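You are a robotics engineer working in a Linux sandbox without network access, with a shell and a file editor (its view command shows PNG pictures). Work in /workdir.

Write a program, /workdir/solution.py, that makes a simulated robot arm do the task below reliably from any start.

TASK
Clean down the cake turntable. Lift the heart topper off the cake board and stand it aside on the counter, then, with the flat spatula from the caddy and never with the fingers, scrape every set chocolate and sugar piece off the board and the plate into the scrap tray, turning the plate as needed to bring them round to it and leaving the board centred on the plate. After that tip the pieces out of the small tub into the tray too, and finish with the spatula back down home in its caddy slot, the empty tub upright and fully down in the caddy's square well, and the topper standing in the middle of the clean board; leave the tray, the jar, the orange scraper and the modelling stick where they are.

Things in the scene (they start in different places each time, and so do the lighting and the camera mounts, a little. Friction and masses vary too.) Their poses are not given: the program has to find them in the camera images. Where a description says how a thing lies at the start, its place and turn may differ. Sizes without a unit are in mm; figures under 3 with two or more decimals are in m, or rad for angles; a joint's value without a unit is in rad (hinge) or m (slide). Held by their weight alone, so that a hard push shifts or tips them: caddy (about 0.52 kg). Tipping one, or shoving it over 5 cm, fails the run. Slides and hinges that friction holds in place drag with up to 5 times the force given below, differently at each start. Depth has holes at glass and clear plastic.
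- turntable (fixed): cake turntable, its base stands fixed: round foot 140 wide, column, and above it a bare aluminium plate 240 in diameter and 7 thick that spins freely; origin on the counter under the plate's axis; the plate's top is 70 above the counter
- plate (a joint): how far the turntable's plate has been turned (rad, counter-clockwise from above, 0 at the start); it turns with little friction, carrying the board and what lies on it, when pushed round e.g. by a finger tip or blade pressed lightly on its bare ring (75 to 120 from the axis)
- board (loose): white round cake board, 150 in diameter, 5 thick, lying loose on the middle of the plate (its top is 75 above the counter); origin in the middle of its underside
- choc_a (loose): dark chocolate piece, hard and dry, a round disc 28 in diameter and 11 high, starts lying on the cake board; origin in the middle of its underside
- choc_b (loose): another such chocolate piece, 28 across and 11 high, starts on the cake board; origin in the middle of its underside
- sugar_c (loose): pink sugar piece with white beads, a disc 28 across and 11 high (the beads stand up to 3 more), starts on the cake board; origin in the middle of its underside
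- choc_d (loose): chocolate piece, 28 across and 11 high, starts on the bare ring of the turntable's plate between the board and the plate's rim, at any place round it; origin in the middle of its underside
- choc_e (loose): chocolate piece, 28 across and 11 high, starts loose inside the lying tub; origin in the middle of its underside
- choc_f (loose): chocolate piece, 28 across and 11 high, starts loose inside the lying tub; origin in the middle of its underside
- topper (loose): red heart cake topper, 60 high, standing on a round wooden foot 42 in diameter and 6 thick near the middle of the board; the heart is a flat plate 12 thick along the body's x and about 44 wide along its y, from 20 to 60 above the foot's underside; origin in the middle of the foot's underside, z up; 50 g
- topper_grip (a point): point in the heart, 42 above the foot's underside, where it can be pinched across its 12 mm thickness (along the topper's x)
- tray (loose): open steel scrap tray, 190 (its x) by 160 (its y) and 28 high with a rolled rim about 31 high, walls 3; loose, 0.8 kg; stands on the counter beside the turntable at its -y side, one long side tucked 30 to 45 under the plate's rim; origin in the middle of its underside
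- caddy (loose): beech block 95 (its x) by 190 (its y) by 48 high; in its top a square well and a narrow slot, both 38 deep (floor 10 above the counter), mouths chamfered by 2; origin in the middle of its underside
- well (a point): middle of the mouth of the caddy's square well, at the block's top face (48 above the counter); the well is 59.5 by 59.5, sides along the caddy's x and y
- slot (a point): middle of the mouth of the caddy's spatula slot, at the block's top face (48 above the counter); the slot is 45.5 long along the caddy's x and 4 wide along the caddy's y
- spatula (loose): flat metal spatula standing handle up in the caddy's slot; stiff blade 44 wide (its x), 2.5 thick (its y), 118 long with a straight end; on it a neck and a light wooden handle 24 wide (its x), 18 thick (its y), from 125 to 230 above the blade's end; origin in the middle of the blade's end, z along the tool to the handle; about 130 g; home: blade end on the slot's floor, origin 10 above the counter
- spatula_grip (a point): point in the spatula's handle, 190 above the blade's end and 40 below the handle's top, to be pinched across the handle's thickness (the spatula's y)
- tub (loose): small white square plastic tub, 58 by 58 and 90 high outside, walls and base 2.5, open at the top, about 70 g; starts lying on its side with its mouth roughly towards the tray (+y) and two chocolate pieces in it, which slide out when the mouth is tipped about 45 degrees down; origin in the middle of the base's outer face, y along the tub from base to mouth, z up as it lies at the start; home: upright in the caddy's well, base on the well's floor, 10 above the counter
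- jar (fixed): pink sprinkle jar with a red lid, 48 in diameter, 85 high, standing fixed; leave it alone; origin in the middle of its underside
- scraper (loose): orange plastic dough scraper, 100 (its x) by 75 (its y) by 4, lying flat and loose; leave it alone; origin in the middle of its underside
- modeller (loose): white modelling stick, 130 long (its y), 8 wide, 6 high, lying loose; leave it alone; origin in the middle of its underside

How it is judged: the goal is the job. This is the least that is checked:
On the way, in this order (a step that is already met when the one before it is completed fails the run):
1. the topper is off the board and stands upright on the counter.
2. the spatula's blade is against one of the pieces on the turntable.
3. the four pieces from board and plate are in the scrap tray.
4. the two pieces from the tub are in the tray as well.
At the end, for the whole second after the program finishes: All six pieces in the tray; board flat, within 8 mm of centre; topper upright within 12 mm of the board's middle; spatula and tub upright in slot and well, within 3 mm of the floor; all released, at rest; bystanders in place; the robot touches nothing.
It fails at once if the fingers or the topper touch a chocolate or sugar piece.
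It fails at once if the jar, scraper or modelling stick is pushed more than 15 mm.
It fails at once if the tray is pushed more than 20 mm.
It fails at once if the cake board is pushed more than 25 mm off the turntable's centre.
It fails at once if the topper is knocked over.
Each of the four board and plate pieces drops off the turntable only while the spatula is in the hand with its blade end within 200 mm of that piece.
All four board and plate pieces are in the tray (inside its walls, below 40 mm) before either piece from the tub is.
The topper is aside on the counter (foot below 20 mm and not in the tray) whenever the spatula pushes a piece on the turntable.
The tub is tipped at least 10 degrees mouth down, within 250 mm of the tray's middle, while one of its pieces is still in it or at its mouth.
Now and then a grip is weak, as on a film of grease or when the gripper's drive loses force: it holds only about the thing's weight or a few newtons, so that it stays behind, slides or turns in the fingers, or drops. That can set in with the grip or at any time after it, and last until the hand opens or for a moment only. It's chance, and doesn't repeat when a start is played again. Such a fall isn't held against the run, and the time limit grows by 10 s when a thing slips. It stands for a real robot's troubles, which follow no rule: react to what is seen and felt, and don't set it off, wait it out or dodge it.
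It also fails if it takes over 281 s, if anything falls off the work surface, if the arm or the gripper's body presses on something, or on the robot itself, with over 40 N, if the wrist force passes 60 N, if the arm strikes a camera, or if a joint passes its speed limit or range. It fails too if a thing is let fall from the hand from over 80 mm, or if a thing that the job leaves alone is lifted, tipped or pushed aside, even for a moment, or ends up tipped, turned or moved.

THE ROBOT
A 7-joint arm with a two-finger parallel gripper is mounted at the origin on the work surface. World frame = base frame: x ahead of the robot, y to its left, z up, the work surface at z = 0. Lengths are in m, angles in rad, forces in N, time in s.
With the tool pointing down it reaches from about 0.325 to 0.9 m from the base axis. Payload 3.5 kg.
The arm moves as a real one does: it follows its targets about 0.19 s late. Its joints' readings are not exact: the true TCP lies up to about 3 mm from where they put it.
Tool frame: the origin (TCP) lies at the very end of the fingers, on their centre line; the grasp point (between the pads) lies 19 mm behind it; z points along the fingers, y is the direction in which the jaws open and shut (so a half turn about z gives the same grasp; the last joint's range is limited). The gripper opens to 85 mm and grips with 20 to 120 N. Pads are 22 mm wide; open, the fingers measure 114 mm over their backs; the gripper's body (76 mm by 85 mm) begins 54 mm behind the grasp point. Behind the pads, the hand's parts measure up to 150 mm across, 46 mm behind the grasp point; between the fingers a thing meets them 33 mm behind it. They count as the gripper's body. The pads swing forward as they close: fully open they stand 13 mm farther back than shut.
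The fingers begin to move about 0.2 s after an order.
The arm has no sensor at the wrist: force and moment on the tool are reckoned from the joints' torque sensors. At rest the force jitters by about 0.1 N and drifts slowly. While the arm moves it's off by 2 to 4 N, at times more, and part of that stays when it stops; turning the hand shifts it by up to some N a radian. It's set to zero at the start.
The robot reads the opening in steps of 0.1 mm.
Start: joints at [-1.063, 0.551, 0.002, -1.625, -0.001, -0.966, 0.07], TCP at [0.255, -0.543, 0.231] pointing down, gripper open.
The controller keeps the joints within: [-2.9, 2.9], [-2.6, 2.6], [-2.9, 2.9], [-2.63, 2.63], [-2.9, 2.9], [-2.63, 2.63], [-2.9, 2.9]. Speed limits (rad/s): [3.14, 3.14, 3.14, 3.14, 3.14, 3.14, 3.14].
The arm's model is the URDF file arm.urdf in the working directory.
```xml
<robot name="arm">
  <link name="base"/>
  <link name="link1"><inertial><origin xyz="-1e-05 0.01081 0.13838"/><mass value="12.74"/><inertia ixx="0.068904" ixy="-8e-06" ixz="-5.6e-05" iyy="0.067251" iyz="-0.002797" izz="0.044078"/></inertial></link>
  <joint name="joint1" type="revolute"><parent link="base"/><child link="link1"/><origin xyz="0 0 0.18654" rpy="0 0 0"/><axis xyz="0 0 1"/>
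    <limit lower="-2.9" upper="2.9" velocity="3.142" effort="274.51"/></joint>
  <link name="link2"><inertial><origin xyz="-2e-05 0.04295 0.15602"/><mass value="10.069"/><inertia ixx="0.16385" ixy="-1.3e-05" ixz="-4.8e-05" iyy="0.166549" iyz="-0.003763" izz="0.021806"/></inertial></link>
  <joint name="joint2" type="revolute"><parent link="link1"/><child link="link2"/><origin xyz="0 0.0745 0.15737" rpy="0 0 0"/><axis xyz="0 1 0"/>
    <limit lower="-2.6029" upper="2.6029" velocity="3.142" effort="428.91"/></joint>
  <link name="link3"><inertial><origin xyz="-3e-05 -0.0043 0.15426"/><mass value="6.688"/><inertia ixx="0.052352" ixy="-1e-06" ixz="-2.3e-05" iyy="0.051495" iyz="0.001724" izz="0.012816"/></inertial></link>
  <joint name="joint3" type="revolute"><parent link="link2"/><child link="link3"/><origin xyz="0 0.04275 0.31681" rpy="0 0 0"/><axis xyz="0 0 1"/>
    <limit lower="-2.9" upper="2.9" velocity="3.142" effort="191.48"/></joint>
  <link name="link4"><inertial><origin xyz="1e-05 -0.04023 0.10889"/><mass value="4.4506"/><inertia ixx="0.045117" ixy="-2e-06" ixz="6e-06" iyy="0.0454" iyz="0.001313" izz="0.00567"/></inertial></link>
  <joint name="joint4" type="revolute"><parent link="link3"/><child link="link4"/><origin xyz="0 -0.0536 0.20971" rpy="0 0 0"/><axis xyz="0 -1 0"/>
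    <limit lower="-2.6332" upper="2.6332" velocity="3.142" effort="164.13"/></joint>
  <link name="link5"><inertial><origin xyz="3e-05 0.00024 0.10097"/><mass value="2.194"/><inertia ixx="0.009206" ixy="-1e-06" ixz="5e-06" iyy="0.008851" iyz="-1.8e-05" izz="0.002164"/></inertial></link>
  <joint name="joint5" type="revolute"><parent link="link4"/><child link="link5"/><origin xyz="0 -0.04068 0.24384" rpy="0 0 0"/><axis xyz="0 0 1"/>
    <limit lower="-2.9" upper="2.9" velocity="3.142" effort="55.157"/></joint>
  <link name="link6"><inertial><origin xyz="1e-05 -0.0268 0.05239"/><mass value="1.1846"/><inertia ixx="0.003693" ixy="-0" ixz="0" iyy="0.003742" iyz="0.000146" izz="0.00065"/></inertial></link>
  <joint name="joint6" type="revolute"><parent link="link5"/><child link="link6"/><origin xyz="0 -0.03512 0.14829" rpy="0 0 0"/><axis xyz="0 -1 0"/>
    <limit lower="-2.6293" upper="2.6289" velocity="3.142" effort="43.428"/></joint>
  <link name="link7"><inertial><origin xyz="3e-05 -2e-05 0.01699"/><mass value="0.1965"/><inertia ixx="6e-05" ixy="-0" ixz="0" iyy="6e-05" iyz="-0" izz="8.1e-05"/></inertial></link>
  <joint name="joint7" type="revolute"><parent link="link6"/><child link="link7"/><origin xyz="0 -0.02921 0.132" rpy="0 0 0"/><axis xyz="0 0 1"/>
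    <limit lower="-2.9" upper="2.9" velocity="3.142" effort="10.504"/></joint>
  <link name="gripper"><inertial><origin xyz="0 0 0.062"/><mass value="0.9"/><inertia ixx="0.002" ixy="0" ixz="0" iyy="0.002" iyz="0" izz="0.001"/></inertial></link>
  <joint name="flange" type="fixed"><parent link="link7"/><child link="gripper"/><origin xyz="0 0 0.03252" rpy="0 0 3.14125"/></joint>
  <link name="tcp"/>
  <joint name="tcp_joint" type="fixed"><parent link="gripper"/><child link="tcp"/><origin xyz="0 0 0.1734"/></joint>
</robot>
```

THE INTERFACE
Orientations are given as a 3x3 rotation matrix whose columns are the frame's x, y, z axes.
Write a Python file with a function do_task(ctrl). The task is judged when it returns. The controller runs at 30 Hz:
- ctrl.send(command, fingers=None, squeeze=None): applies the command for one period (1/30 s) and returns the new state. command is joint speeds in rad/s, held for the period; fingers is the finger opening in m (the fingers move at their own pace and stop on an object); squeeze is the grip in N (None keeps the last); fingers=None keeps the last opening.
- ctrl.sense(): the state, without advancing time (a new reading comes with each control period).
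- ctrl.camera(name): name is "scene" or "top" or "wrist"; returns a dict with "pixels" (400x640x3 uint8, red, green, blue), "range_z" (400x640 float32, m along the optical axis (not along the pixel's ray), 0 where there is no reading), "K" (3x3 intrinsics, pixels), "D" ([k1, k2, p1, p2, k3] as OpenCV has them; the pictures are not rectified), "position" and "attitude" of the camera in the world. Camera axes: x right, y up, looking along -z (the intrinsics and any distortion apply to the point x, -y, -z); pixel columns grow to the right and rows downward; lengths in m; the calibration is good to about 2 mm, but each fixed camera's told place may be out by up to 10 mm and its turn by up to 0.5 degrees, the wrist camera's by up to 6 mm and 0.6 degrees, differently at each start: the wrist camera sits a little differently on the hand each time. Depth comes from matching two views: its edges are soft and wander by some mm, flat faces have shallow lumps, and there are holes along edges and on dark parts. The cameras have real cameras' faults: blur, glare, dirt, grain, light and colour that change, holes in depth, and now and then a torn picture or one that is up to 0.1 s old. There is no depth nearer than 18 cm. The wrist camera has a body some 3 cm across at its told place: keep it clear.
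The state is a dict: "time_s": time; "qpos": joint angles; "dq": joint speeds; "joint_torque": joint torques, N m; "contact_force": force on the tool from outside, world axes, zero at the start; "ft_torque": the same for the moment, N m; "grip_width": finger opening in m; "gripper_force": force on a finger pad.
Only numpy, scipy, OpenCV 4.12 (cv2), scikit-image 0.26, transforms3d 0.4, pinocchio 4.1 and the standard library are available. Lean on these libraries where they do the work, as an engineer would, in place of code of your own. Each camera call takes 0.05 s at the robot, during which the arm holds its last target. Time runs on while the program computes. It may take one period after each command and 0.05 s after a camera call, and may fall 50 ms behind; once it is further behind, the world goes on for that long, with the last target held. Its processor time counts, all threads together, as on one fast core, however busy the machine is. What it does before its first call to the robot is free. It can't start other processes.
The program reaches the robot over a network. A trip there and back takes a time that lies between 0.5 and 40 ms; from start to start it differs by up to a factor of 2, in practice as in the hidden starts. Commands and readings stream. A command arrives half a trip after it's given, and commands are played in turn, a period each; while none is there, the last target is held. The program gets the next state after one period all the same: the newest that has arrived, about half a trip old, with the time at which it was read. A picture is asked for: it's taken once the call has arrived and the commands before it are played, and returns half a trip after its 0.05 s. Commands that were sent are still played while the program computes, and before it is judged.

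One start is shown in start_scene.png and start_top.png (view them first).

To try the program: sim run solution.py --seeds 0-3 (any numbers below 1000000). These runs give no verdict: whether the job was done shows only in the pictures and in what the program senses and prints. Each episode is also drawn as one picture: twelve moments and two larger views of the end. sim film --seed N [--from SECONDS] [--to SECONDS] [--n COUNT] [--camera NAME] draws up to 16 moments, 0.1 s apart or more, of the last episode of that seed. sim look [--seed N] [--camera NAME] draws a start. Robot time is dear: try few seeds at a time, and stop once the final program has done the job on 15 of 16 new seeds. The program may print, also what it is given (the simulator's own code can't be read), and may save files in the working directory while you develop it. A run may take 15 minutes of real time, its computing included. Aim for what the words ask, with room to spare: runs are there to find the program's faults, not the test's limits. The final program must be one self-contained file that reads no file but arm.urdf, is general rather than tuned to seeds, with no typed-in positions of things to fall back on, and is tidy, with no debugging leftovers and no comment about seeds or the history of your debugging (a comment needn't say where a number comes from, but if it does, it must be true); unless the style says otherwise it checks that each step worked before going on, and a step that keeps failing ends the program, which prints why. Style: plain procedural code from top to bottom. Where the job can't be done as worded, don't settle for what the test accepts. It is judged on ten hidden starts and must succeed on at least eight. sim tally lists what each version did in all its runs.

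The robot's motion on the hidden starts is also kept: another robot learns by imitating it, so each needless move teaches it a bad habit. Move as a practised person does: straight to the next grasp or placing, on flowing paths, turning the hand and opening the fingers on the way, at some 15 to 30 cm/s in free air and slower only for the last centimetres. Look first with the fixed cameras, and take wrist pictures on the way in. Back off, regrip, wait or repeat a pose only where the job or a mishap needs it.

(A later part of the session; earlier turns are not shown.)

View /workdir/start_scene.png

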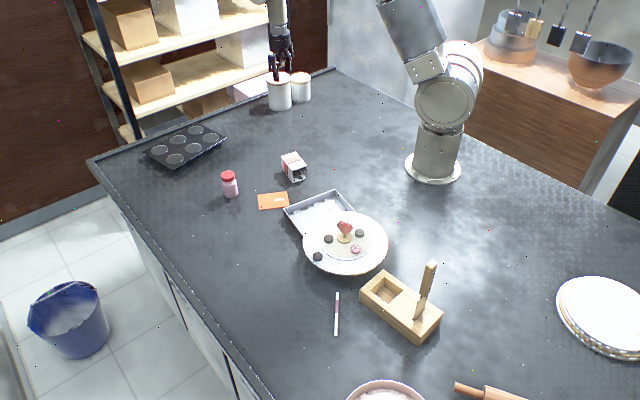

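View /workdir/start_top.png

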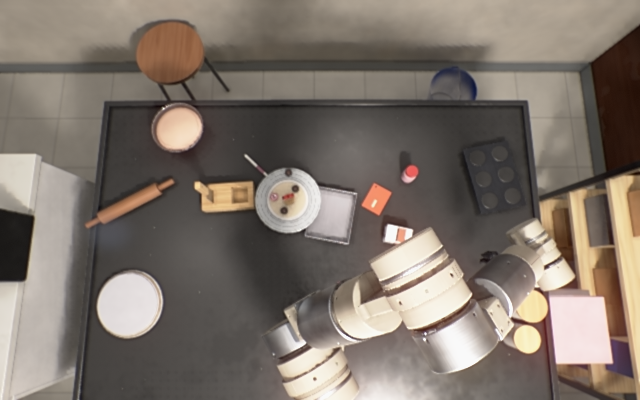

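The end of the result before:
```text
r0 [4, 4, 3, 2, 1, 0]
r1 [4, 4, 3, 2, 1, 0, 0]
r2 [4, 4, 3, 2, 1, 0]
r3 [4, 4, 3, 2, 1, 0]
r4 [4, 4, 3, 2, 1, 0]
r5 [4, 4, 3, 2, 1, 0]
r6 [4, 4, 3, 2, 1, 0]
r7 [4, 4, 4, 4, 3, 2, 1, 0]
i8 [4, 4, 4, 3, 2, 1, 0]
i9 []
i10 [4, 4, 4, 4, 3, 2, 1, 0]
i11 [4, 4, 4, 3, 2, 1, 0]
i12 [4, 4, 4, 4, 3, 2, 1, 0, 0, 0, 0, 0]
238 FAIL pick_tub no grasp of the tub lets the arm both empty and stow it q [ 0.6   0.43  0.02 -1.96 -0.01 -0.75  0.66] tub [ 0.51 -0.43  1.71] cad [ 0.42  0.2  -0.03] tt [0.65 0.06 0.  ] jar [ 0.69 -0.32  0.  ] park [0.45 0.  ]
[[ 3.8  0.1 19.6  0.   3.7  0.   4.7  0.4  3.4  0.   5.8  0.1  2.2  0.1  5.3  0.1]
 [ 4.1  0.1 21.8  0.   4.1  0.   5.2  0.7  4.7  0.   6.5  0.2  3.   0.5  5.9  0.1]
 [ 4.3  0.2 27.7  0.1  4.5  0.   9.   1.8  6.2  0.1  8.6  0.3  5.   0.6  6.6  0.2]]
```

```bash
cd /workdir && awk 'length>100{print FILENAME":"FNR": "length": "$0}' parts/[1-6].py; python3 - <<'E'
import ast,re,collections
s=open('solution.py').read(); t=ast.parse(s)
c=collections.Counter(re.findall(r'\w+',s))
names=[n.name for n in t.body if isinstance(n,ast.FunctionDef)]+[x.id for n in t.body if isinstance(n,ast.Assign) for tg in n.targets for x in ast.walk(tg) if isinstance(x,ast.Name)]
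print([n for n in names if c[n]<2]); print(len(s.splitlines()))
for f in t.body:
    if isinstance(f,ast.FunctionDef):
        st={x.id for x in ast.walk(f) if isinstance(x,ast.Name) and isinstance(x.ctx,ast.Store)}|{a.arg for a in f.args.args}
        ld={x.id for x in ast.walk(f) if isinstance(x,ast.Name) and isinstance(x.ctx,ast.Load)}
        if st-ld-{'_'}: print(f.name,st-ld)
E
cat parts/2.py; sed -n '/- the topper$/,$p' parts/4.py
```

```bash
cd /workdir && sed -n '/^def see_spatula/,/- scraping/p' parts/5.py; sed -n '/^def pick_tub/,$p' parts/6.py
```

```text
parts/2.py:227: 104:                  for aside, height, share, speed in ((-0.003, 0.012, 1, SLOW), (-0.003, 0.003, 1, 0.04),
parts/3.py:93: 102:     for u, v in project(pictures[0], camera_pose(CAMERA_PLACE, CAMERA_TURN), TIP_CORNERS).astype(int):
parts/5.py:55: 101:     across, along = x * np.cos(tilt) - z * np.sin(tilt) - offset, x * np.sin(tilt) + z * np.cos(tilt)
['do_task']
1878

# ---------------------------------------------------------------- moving the arm

def step(q):
    """Send one period's joint target and read the robot."""
    target = q + LEAD * (q - arm.q) / DT
    arm.state = arm.ctrl.send((target - arm.sent) / DT, fingers=arm.fingers, squeeze=arm.squeeze)
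    arm.q, arm.sent = q, target


def pause(seconds):
    for _ in range(round(seconds / DT)):
        step(arm.q)


def halt(q):
    """Put the target at q at once, without the lead."""
    arm.q = arm.sent + np.clip(q - arm.sent, -0.06, 0.06)
    step(arm.q)


def brake(speed):
    for share in np.linspace(0.75, 0, 4):
        step(arm.q + share * speed)


def nudged(q, offset):
    """Joints that put the tool a small offset from where q does."""
    return q + np.linalg.pinv(jacobian(q))[:, :3] @ offset


def measured_joints():
    return arm.state["qpos"] + JOINT_OFFSET


def held_pose(q=None):
    """Pose of the held thing (or of the empty tool) at joints q, by default the target's."""
    return tool_pose(arm.q if q is None else q) @ np.linalg.inv(arm.grasp)


def let_go():
    arm.held, arm.grasp, arm.badly_held = None, np.eye(4), False


def grip_is_slack():
    return arm.state["gripper_force"] < (0.7 if arm.slack else 0.45) * arm.squeeze


def watch_grip(speed):
    """Stop and raise Mishap if the held thing is gone or the squeeze has just failed."""
    name, was_slack, arm.slack = arm.held, arm.slack, grip_is_slack()
    if name and arm.state["grip_width"] < arm.held_width - 0.005:
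        world.lost[name] = held_pose(measured_joints())[:3, 3]
        let_go()
        brake(speed)
        raise Mishap(f"the {name} slipped out of the fingers")
    if name and arm.slack and not was_slack:
        brake(speed)
        raise Mishap(f"the grip on the {name} went slack")


def play(path, touch_below=-1.0, touch_force=TOUCH_FORCE, adjust=None, check=None, check_at=0.0):
    """Follow a path, each target altered by adjust, calling check after check_at seconds. Stop and
    return True if the held thing lands on something while lower than touch_below."""
    if path is None:
        raise Mishap("the arm can't reach where it has to go")
    times = np.arange(2 - len(BLEND), path.duration / DT + len(BLEND)) * DT
    targets = np.array([np.convolve(np.interp(times, path.times, joint), BLEND, "valid")
                        for joint in path.joints.T]).T
    forces = [arm.state["contact_force"]] * 8  # the reading drifts: judge it by its recent past
    for k, q in enumerate(targets):
        if check and k == round(check_at / DT):
            check()
        q = adjust(q) if adjust else q
        speed = q - arm.q
        step(q)
        force, height = arm.state["contact_force"], held_pose(measured_joints())[2, 3]
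        arm.free_force = np.median(forces, axis=0)
        if height < touch_below and force[2] - arm.free_force[2] > touch_force:
            halt(nudged(q, [0, 0, height - held_pose()[2, 3]]))
            return True
        easing_off = np.linalg.norm(force) < np.linalg.norm(arm.free_force)
        if np.linalg.norm(force - arm.free_force) > BUMP_FORCE and not easing_off:
            halt(measured_joints())
            pause(0.2)
            raise Mishap("the hand bumped into something")
        forces = forces[-29:] + [force]
        watch_grip(speed)
    return False


def move(*waypoints):
    """Take the held thing, or the empty hand, through (pose, speed) waypoints in one flow."""
    play(plan(arm.q, waypoints, arm.grasp))


def go_over(goal):
    """Path that takes the empty hand to a goal, clear of everything."""
    return transfer(arm.q, goal, hand_balls(max(arm.fingers, arm.state["grip_width"])))[0]


def go_look_down(spot, height, yaw, least_rise=0.0):
    """Cheapest path that brings the wrist camera over a spot, with the hand at yaw or half a turn
    from it if that is easy."""
    balls = hand_balls(max(arm.fingers, arm.state["grip_width"]))
    best, best_price = None, np.inf
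    for pair in yaw + np.radians([[0, 180], [60, -120], [-60, 120]]):
        for hand in [hand_down(spot - 0.04 * heading(angle), height, angle) for angle in pair]:
            path, price = transfer(arm.q, hand, balls, least_rise=least_rise)
            if price < best_price:
                best, best_price = path, price
        if best_price < 3.5:
            break
    return best


def steady_above(height):
    """An adjustment that takes out the sideways lag while the held thing goes straight down."""
    offset, wanted = np.zeros(3), []

    def adjust(q):
        wanted.append(held_pose(q)[:3, 3])
        actual = held_pose(measured_joints())[:3, 3]
        if len(wanted) > 4 and apart(wanted[-1], wanted[-5]) < 2e-4 and actual[2] > height:
            offset[:2] = np.clip(offset + 0.15 * (wanted[-1] - actual), -0.002, 0.002)[:2]
        return nudged(q, offset)
    return adjust


def land(path, pose, touch_from, touch_force=TOUCH_FORCE, steady_from=0.0, check=None):
    """Follow a path and go on down until the held thing lands, which is expected from touch_from
    above a pose; slowly from there on if the thing is badly held. Return how far above the pose
    the grasp then puts it: -OVERSHOOT if nothing was felt, as when a weak grip gives way."""
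    if path is None:
        raise Mishap("the arm can't reach where it has to go")
    stages = ((0.008, SLOW), (0.001, 0.018), (-OVERSHOOT, CREEP))
    if arm.badly_held:
        stages = ((touch_from, SLOW), (-OVERSHOOT, 0.012))
    last = [(raised(pose, above), speed) for above, speed in stages
            if pose[2, 3] + above < held_pose(path.end)[2, 3]]
    play(extended(path, last, arm.grasp), pose[2, 3] + touch_from + 0.01, touch_force,
         steady_above(pose[2, 3] + steady_from), check, path.duration - 0.1)
    return held_pose(measured_joints())[2, 3] - pose[2, 3]


def grip(name, pose, width):
    """Close the fingers on a thing that is at pose."""
    arm.fingers, arm.squeeze = 0.0, SQUEEZE[name]
    pause(0.25)
    for _ in range(30):
        before = arm.state["grip_width"]
        pause(DT)
        if before - arm.state["grip_width"] < 0.0003 and before < width + 0.005:
            break
    if abs(arm.state["grip_width"] - width) > 0.005:
        raise Mishap(f"the fingers didn't close on the {name}")
    pause(0.07)
    inside = np.linalg.inv(tool_pose(arm.q)) @ pose  # the pads square the thing up and centre it
    inside[:3, 3] = (np.linalg.inv(tool_pose(measured_joints())) @ pose)[:3, 3] * [1, 0, 1]
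    arm.held, arm.held_width, arm.grasp = name, arm.state["grip_width"], np.linalg.inv(inside)
    arm.slack = arm.badly_held = False
    world.lost.pop(name, None)


def release(opening):
    """Open the fingers and wait until they have let go."""
    free = min(arm.state["grip_width"] + 0.006, opening - 0.001)
    let_go()
    arm.fingers = opening
    for _ in range(30):
        pause(DT)
        if arm.state["grip_width"] > free:
            return
    raise RuntimeError("the fingers don't open")


def plan_pick(hand, opening):
    """Path that comes down from above into a grasp; and its price."""
    descent = [(raised(hand, 0.015), MEDIUM), (hand, SLOW)]
    balls = hand_balls(opening)
    if gap_at(hand, balls) <= 0:
        return None, np.inf
    over, price = transfer(arm.q, raised(hand, 0.06), balls, then=descent)
    down = over and plan(over.end, descent)
    return joined(over, down), price + charge(down, balls)


def pick(name, pose, path, width, opening):
    """Follow a path to a thing, opening the fingers on the way, and grip it."""
    world.obstacles.pop(name, None)
    world.lost[name] = pose[:3, 3]  # until it is in the hand
    arm.fingers = opening
    play(path)
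    grip(name, pose, width)


def plan_carry(start, name, grasp, goals):
    """Cheapest path that brings a held thing over one of its goals; that goal; and the price.
    A goal is (pose to end in, pose to come to first)."""
    balls, hand = loaded_balls(name, grasp), hand_balls(WIDE_OPENING if name == "tub" else 0.03)
    best, best_goal, best_price = None, None, np.inf
    for goal, over in goals:
        if gap_at(goal @ grasp, hand) < 0.003:
            continue
        path, price = transfer(start, over, balls, grasp, [(goal, SLOW)], least_drop=0.025)
        price += charge(path and plan(path.end, [(goal, SLOW)], grasp), hand)
        if price < best_price:
            best, best_goal, best_price = path, goal, price
    return best, best_goal, best_price


def corner_first(home, toward, half, aside, height, tilt):
    """A pose at the mouth of the caddy, tilted so that the bottom corner on one side is lowest."""
    corner = shift(*(home[:2, 3] + half * toward), home[2, 3])
    return (shift(*(aside * tilt / ENTRY_TILT * toward), CADDY_TOP - CADDY_FLOOR + height) @ corner
            @ turn(x=-tilt * toward[1], y=tilt * toward[0]) @ np.linalg.inv(corner) @ home)


def insert(lead_in, home, toward, half, tries):
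    """Follow a path to the caddy and lower the held thing to its floor; True if it got there.
    Each try is (tilt, offset in the caddy's frame). Tilted, the low corner goes in with room to
    spare and slides up to the wall; the chamfers themselves grip too well to guide it."""
    depth = CADDY_TOP - CADDY_FLOOR
    for tilt, offset in tries:
        aim = shift(*(turn(z=world.caddy[2])[:2, :2] @ offset)) @ home
        entry = [(corner_first(aim, toward, half, aside, height, tilt * share), speed)
                 for aside, height, share, speed in ((-0.003, 0.012, 1, SLOW), (-0.003, 0.003, 1, 0.04),
                                                     (-0.003, -0.0035, 1, 0.014))]
        if tilt:
            against_wall = corner_first(aim, toward, half, 0.0015, -0.004, tilt)
            aim = shift(*(0.001 * toward)) @ aim
            entry += [(against_wall, 0.014), (raised(aim, depth - 0.008), 0.022)]
        short = land(extended(lead_in, entry, arm.grasp), aim, depth + 0.03, SEAT_FORCE, depth)
        if 0.0035 < short < depth - 0.007:
            short = land(plan(arm.q, []), aim, depth, SEAT_FORCE + 4, depth)
        if short < 0.0035:
            return True
        lead_in = plan(arm.q, [(at_least(held_pose(), CADDY_TOP + 0.016), SLOW)], arm.grasp)
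        if short > depth + 0.012:
            break
    play(lead_in)
    return False

# ---------------------------------------------------------------- the topper

def find_heart(view, guess, floor):
    """Pose of the topper if it stands upright on a floor near a guess, else None."""
    points = view.points[abs(view.z - floor - 0.059) < 0.007]
    points = points[apart(points, guess) < 0.05]
    if len(points) < 60 or np.percentile(points[:, 2], 90) < floor + 0.056:
        return None
    yaw = bearing(np.linalg.eigh(np.cov(points[:, :2].T))[1][:, 0])
    low, high = np.percentile(local(points, (0, 0, yaw)), [3, 97], axis=1)
    if not (high[0] - low[0] < 0.02 and 0.028 < high[1] - low[1] < 0.052):
        return None
    x, y = (low + high) / 2
    return standing(x * heading(yaw) + y * heading(yaw + np.pi / 2), floor, yaw)


def recognise_topper(view):
    """Pose of the topper anywhere in a view, or None. It stands, or lies on the rim of its foot
    and on an edge or a face of the heart; the axis that then points up is its y or its x."""
    for points, colours in strays(view, 0.006):
        r, g, b = colours.T
        red = r - g > np.maximum(0.15 * r, 2 * (g - b))
        if red.sum() < 100 or np.ptp(points[red, :2], axis=0).max() > 0.075:
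            continue
        top = np.percentile(points[red, 2], 95)
        heart = points[red & (points[:, 2] > top - 0.012)].mean(axis=0)
        floor = float(floor_under(heart))
        if top > floor + 0.052:
            return find_heart(view, heart, floor)
        rim = points[~red & (abs(points[:, 2] - floor - 0.039) < 0.005)]
        rim = rim[abs(apart(rim, heart) - 0.04) < 0.012]
        if len(rim) < 15:
            continue
        foot = np.median(rim, axis=0)
        pose = standing(foot, floor + 0.0205, bearing(heart - foot)) @ turn(y=np.pi / 2)
        if top > floor + 0.032:
            return pose @ shift(z=-0.003) @ turn(z=np.pi / 2)
        return pose @ turn(y=0.26) @ shift(z=-0.007) @ turn(z=np.pi)
    return None


def heart_rise():
    """Pixels by which the wrist camera sees the pinched heart's edge higher than expected; about
    one more for each mm that it slides down."""
    picture = arm.ctrl.camera("wrist")
    u, v = project(picture, arm.mount, np.array([[HEART_WIDTH / 2, 0, -0.02]]))[0].astype(int)
    green = picture["pixels"][v - 22:v + 18, u - 8:u + 8, 1].mean(axis=1)
    drop = green[:-4] - green[4:]
    return np.average(20 - np.arange(len(drop)), weights=np.maximum(drop - 0.6 * drop.max(), 1e-9))


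def remember_pinch():
    arm.heart_rise = max(heart_rise(), -1.0)  # a blurred edge looks lower than it is


def check_topper():
    if heart_rise() > arm.heart_rise + 3.2:
        raise Mishap("the topper has slid in the fingers")


def fine_obstacles():
    """The obstacles with the pieces and the tray's walls one by one, for reaching in between."""
    shapes = dict(world.obstacles, turntable=(world.plate, PLATE, PLATE_TOP),
                  board=(world.board, BOARD, BOARD_TOP), tray=(world.tray, TRAY, TRAY_FLOOR))
    for k, piece in enumerate(world.pieces):
        shapes[f"piece {k}"] = (np.r_[piece, 0.0], PIECE, floor_under(piece) + PIECE_HEIGHT)
    for k, (x, y) in enumerate(((0.093, 0), (-0.093, 0), (0, 0.078), (0, -0.078))):
        centre = standing(world.tray, 0, world.tray[2]) @ shift(x, y)
        shapes[f"wall {k}"] = (np.r_[centre[:2, 3], world.tray[2]],
                               (0.004, 0.08, 0.0) if x else (0.095, 0.004, 0.0), TRAY_TOP)
    return shapes


def plan_reach_in(hand, opening):
    """As plan_pick, with the finer picture of the obstacles."""
    coarse, world.obstacles = world.obstacles, fine_obstacles()
    path, price = plan_pick(hand, opening)
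    if gap_at(hand, hand_balls(opening - 0.02)) <= 0:  # the pads swing forward as they close
        path, price = None, np.inf
    world.obstacles = coarse
    return path, price


def pick_up_fallen(name, pose, grasps, width, opening, goals):
    """Pick a lying thing with the grasp that makes it cheapest to bring it to one of its goals;
    False if none will do."""
    best, best_price = None, np.inf
    for grasp in grasps:
        path, price = plan_reach_in(pose @ grasp, opening)
        if price < best_price:
            price += plan_carry(path.end, name, grasp, goals)[2]
            if price < best_price:
                best, best_price = path, price
    if best is not None:
        pick(name, pose, best, width, opening)
    return best is not None


def note_topper(pose):
    world.topper = pose
    note("topper", np.r_[pose[:2, 3], 0.0], TOPPER, pose[2, 3] + TOPPER_HEIGHT)


def put_topper(poses):
    """Carry the topper to the handiest of some poses and set it down there."""
    goals = [(pose, raised(pose, TOPPER_SLIDE if arm.badly_held else 0.02)) for pose in poses]
    path, goal, _ = plan_carry(arm.q, "topper", arm.grasp, goals)
    land(path, goal, TOPPER_SLIDE, check=None if arm.badly_held else check_topper)
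    note_topper(goal)
    release(arm.held_width + 0.02 if arm.badly_held else PINCH_OPENING)


def try_to_move_lying_topper(grasps, width, opening, poses):
    goals = [(pose, raised(pose, TOPPER_SLIDE)) for pose in poses]
    if not pick_up_fallen("topper", world.topper, grasps, width, opening, goals):
        return False
    arm.badly_held = True
    put_topper(poses)
    world.lost["topper"] = world.topper[:3, 3]
    move((raised(held_pose(), 0.06), MEDIUM))
    return True


def stand_topper_up():
    """Pick the lying topper by the heart, from the side of its top, and stand it at the parking
    spot. Where there is no room for that, take it by its foot and lay it there."""
    lying = world.topper
    if lying[2, 1] > 0.9:
        width, opening = HEART_THICKNESS, 0.03
        grasps = [leaning_grasp((0, -0.006, 0.038), (0, 1, 0), (0, 0, 1), lean, side)
                  for lean in (0.8, 0.5, 0.3) for side in (1, -1)]
    else:
        width, opening = HEART_WIDTH, WIDE_OPENING
        grasps = [leaning_grasp((-0.005, 0, 0.045), (1, 0, 0), (0, 0, 1), lean, side)
                  for lean in (0.45, 0.3, 0.15) for side in (1, -1)]
    yaws = np.arange(8) * np.pi / 4
    upright = [standing(world.parking, 0.0, yaw) for yaw in yaws]
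    if try_to_move_lying_topper(grasps, width, opening, upright):
        return
    turned = [turn(z=yaw) @ shift(*-lying[:3, 3]) @ lying for yaw in yaws]
    laid = [shift(*(world.parking - 0.04 * pose[:2, 2]), 0.0215) @ pose for pose in turned]
    laid.sort(key=lambda pose: plan_reach_in(pose @ grasps[0], opening)[1])
    by_foot = [turn(z=angle) @ leaning_grasp((0.008, 0, 0.003), (1, 0, 0), (0, 1, 0), 0, side)
               for angle in bearing(lying[2, :2]) + np.arange(-2, 3) * 0.45 for side in (1, -1)]
    if not try_to_move_lying_topper(by_foot, FOOT_THICKNESS, 0.02, laid[:2]):
        raise RuntimeError("the topper has fallen where the hand can't get at it")


def recover_topper():
    """Find the lost topper, and stand it up if it has fallen over."""
    for _ in range(4):
        world.topper = search("topper", recognise_topper)
        if world.topper[2, 2] > 0.9:
            del world.lost["topper"]
            note_topper(world.topper)
            return
        stand_topper_up()
    raise RuntimeError("the topper won't stand")


def pick_topper():
    """Pinch the standing topper from above."""
    world.obstacles.pop("topper", None)
    hands = [world.topper @ hand_down((0, 0), TOPPER_PINCH, yaw) for yaw in (np.pi / 2, -np.pi / 2)]
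    path, _ = min((plan_reach_in(hand, PINCH_OPENING) for hand in hands), key=lambda way: way[1])
    pick("topper", world.topper, path, HEART_THICKNESS, PINCH_OPENING)
    remember_pinch()


def secure_topper():
    """After a mishap: if the grip is slack as the topper is lifted, set it down and pinch afresh;
    in any case it may have slid."""
    arm.badly_held = True
    if arm.held and grip_is_slack() and apart(held_pose()[:2, 3], world.topper[:2, 3]) < 0.004:
        hand = world.topper @ arm.grasp
        land(plan(arm.q, []), world.topper, TOPPER_SLIDE)
        world.lost["topper"] = world.topper[:3, 3]
        release(arm.held_width + 0.012)
        move((hand, SLOW))
        grip("topper", world.topper, arm.held_width)
        remember_pinch()


def move_topper(xy, floor):
    """Stand the topper on a floor at xy."""
    if "topper" in world.lost:
        recover_topper()
        if floor == world.topper[2, 3] == 0 and apart(world.topper[:2, 3], xy) < 0.02:
            return
    if not arm.held:
        pick_topper()
    now = held_pose()
    yaw = bearing(now[:2, 0]) + bearing(xy) - bearing(now[:2, 3])  # it turns with the arm
    put_topper([standing(xy, floor, yaw + angle) for angle in np.radians([0, 90, -90, 180])])


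def stand_topper_aside():
    move_topper(world.parking, 0.0)


def put_topper_back():
    """Stand the topper in the middle of the board, withdraw, and see that it stands there."""
    move_topper(world.board, BOARD_TOP)
    hand = held_pose()
    view = look(plan(arm.q, [(raised(hand, 0.06), MEDIUM), (raised(hand, 0.14), BRISK)]))
    topper = find_heart(view, world.board, BOARD_TOP)
    if topper is None or apart(topper[:2, 3], world.board) > 0.007:
        world.lost["topper"] = world.topper[:3, 3]
        raise Mishap("the topper doesn't stand in the middle of the board")
```

```text
def see_spatula(view):
    """Allow for a slip of the spatula in the fingers, and mark it as badly held after a big one."""
    grasp = spatula_in_hand(view)
    if grasp is None:
        grasp = spatula_in_hand(wrist_view())
    if grasp is None:
        arm.badly_held = True
        return
    end = np.linalg.inv(grasp)[:3, 3]
    if np.linalg.norm(end - np.linalg.inv(arm.grasp)[:3, 3]) > 0.003:
        arm.grasp = grasp
    arm.badly_held |= abs(end[0]) > 0.012 or abs(end[2] - SPATULA_PINCH) > 0.005


def resting_place():
    """Nearest pose in which the spatula stands flat and clear of everything: in the slot if it
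    hasn't left it, else in the well or on the board."""
    now, home = held_pose(), spatula_home()
    if apart(now[:2, 3], home[:2, 3]) < 0.02 and now[2, 3] < CADDY_TOP:
        return home
    yaw, pieces = bearing(now[:2, 0]), np.reshape(world.pieces, (-1, 2))
    poses = [standing(tub_home(0)[:2, 3], CADDY_FLOOR, yaw)]
    for spot in grid(world.board, 0.04, 0.01).reshape(-1, 2):
        room = outside(pieces, (*spot, yaw), (BLADE_HALF_WIDTH, 0.0, 0.0)).min(initial=1.0)
        if apart(spot, world.board) < 0.04 and room > PIECE_RADIUS + 0.008:
            poses.append(standing(spot, BOARD_TOP, yaw))
    return min(poses, key=lambda pose: apart(pose[:2, 3], now[:2, 3]))


def secure_spatula():
    """After a mishap: if the spatula is no longer held well, stand it between the fingers and take
    a fresh grip."""
    if not held_like_a_tool():
        return
    see_spatula(wrist_view())
    if not (arm.badly_held or grip_is_slack()):
        return
    rest, waypoints = resting_place(), []
    if apart(held_pose()[:2, 3], rest[:2, 3]) > 0.02 or held_pose()[2, 3] > CADDY_TOP:
        waypoints = [lift_blade(), (at_least(rest, BLADE_TRAVEL), MEDIUM)]
    land(plan(arm.q, waypoints, arm.grasp), rest, 0.05)
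    world.lost["spatula"] = rest[:3, 3]
    release(HANDLE_THICKNESS + 0.006)
    move((rest @ spatula_grasp(), SLOW))
    grip("spatula", rest, HANDLE_THICKNESS)


def pick_spatula():
    """Take the spatula from its slot, measuring the caddy on the way down."""
    note_spatula_at_home()
    arm.fingers = PINCH_OPENING
    measure_caddy(look(go_over(raised(spatula_home() @ spatula_grasp(), 0.09))))
    world.obstacles.pop("spatula")
    path = plan_pick(spatula_home() @ spatula_grasp(), PINCH_OPENING)[0]
    pick("spatula", spatula_home(), path, HANDLE_THICKNESS, PINCH_OPENING)


def spatula_goals(ways):
    homes = [spatula_home() @ turn(z=k * np.pi) for k in range(ways)]
    return [(home, raised(home, CADDY_TOP - CADDY_FLOOR + 0.02)) for home in homes]


def held_like_a_tool():
    return arm.held == "spatula" and bool(abs(arm.grasp[0, 0]) > 0.7)


def put_spatula_back():
    """Put the spatula in its slot, picking it up first if it has fallen."""
    if not arm.held:
        pose = search("spatula", recognise_spatula)
        if pose[2, 2] > 0.95:
            note_spatula_at_home()
            return
        grasps = [leaning_grasp((0, -0.001, 0.17), (0, 1, 0), (0, 0, 1), lean, side)
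                  for lean in (0.7, 0.35, 0.0, -0.2) for side in (1, -1)]
        if not pick_up_fallen("spatula", pose, grasps, HANDLE_WIDTH, 0.04, spatula_goals(2)):
            raise RuntimeError("the spatula has fallen where the hand can't get at it")
    tries = [(ENTRY_TILT, (0, 0.001 * y)) for y in (0, 2, -2, 4, -4, 6, -6, 8, -8)]
    if held_like_a_tool():
        path, home, _ = plan_carry(arm.q, "spatula", arm.grasp, spatula_goals(1))
        tries = [(0.0, (0, 0))] + tries
    else:
        path, home, _ = plan_carry(arm.q, "spatula", arm.grasp, spatula_goals(2))
    if path is None:
        raise Mishap("no way is found to bring the spatula to its slot")
    if not insert(path, home, home[:2, 0], BLADE_HALF_WIDTH, tries):
        arm.badly_held = True
        raise Mishap("the spatula didn't go into its slot")
    note_spatula_at_home()
    release(PINCH_OPENING)


# ---------------------------------------------------------------- scraping
def pick_tub():
    tub = search("tub", recognise_tub) if "tub" in world.lost else sight_tub()
    world.lost["tub"] = tub[:3, 3]
    tub, grasp = choose_tub_grasp(tub, tub_grasps())
    arm.fingers = WIDE_OPENING
    if tub[2, 2] > 0.999 and tub[2, 3] < TUB_WIDTH / 2 + 0.002:  # flat on the counter
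        view = look(go_over(raised(tub @ grasp, 0.11)))
        middle = apply(tub, np.array([0, TUB_LENGTH / 2, 0]))
        place = measure(view, middle, TUB_SIDE, TUB_WIDTH)
        if place is None:
            raise Mishap("the tub is not seen from above")
        jar = world.obstacles["jar"][0]
        note("jar", first_of(measure(view, jar, JAR, JAR_TOP), jar), JAR, JAR_TOP)
        face = standing(place, TUB_WIDTH, place[2])
        tub, grasp = choose_tub_grasp(tub_under(face, mouth_evidence(view, face)),
                                      [grasp] + tub_grasps())
    world.tub, world.poured = tub, False
    pick("tub", tub, plan_pick(tub @ grasp, WIDE_OPENING)[0], TUB_WIDTH, WIDE_OPENING)


def secure_tub():
    """After a mishap: set a badly held tub back where it came from, to be picked afresh."""
    if not arm.held or not (arm.badly_held or grip_is_slack()) and tub_in_place():
        return
    arm.badly_held, path = True, plan(arm.q, [])
    if apart(held_pose()[:2, 3], world.tub[:2, 3]) > 0.01:
        path = transfer(arm.q, raised(world.tub, 0.08), loaded_balls("tub", arm.grasp), arm.grasp,
                        least_rise=0.05)[0]
    land(path, world.tub, 0.05)
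    world.lost["tub"] = held_pose()[:3, 3]
    release(FULLY_OPEN - 0.01)
    move((raised(held_pose(), 0.1), MEDIUM))


def pour_tub():
    lift = plan_lift(arm.q, arm.grasp)
    play(joined(lift, lift and plan_pour(lift.end, arm.grasp)[0]), check=check_tub, check_at=0.65)
    pause(0.35)
    world.poured = True


def stow_tub():
    path, home, _ = plan_stow(arm.q, arm.grasp)
    play(path)
    check_tub()
    tries = [(ENTRY_TILT, 0.003 * np.array(offset))
             for offset in ((0, 0), (1, 1), (-1, -1), (1, -1), (-1, 1))]
    if not insert(plan(arm.q, []), home, entry_corner(home), TUB_WIDTH / 2, tries):
        arm.badly_held = True
        raise Mishap("the tub didn't go into the well")
    note("tub", np.r_[home[:2, 3], world.caddy[2]], TUB_END, CADDY_FLOOR + TUB_LENGTH)
    release(WIDE_OPENING)


def inspect_tub():
    """On the way up to the topper, see that the tub is down and empty and the topper in place."""
    home = tub_home(0)
    world.lost["tub"] = home[:3, 3]
    view = look(go_look_down(home[:2, 3], 0.27, bearing(world.topper[:2, 1]), least_rise=0.06))
    inside = view.z[outside(view.points, np.r_[home[:2, 3], world.caddy[2]], TUB_END) < -0.009]
    if find_upright_tub(view, home[:2, 3], CADDY_FLOOR) is None:
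        raise Mishap("the tub is not seen upright in the well")
    if np.mean(abs(inside - CADDY_FLOOR - 0.022) < 0.012) > 0.2:
        world.pour_tilt += 0.12
        raise Mishap("a piece is still in the tub")
    del world.lost["tub"]
    seen = view.z[apart(view.points, world.topper[:2, 3]) < 0.02]
    if len(seen) > 100 and np.percentile(seen, 95) < 0.05:
        world.lost["topper"] = world.topper[:3, 3]


def empty_and_stow_tub():
    if not arm.held:
        pick_tub()
    if not world.poured:
        pour_tub()
    stow_tub()
    inspect_tub()


# ---------------------------------------------------------------- the job

def attempt(job, first_aid=None):
    """Do a step of the job; after a mishap, give first aid and try again."""
    for k in range(TRIES):
        try:
            if k and first_aid:
                first_aid()
            return job()
        except Mishap as mishap:
            print(f"At {arm.state['time_s']:.1f} s {mishap}.")
    raise RuntimeError(f"'{job.__name__.replace('_', ' ')}' went wrong {TRIES} times")


def do_task(ctrl):
    arm.ctrl, arm.state, arm.rays = ctrl, ctrl.sense(), {}
    arm.q = arm.sent = START_TARGET + JOINT_OFFSET
    arm.fingers, arm.squeeze, arm.slack = FULLY_OPEN, SQUEEZE["topper"], False
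    let_go()
    world.pieces, world.drops, world.lost, world.pour_tilt = [], [], {}, POUR_TILT
    try:
        attempt(calibrate_wrist_camera)
        attempt(survey)
        attempt(stand_topper_aside, secure_topper)
        attempt(clean_turntable, secure_spatula)
        attempt(put_spatula_back, secure_spatula)
        attempt(empty_and_stow_tub, secure_tub)
        attempt(put_topper_back, secure_topper)
        print(f"Done after {arm.state['time_s']:.1f} s.")
    except RuntimeError as reason:
        print(f"Stopped: {reason}.")
```

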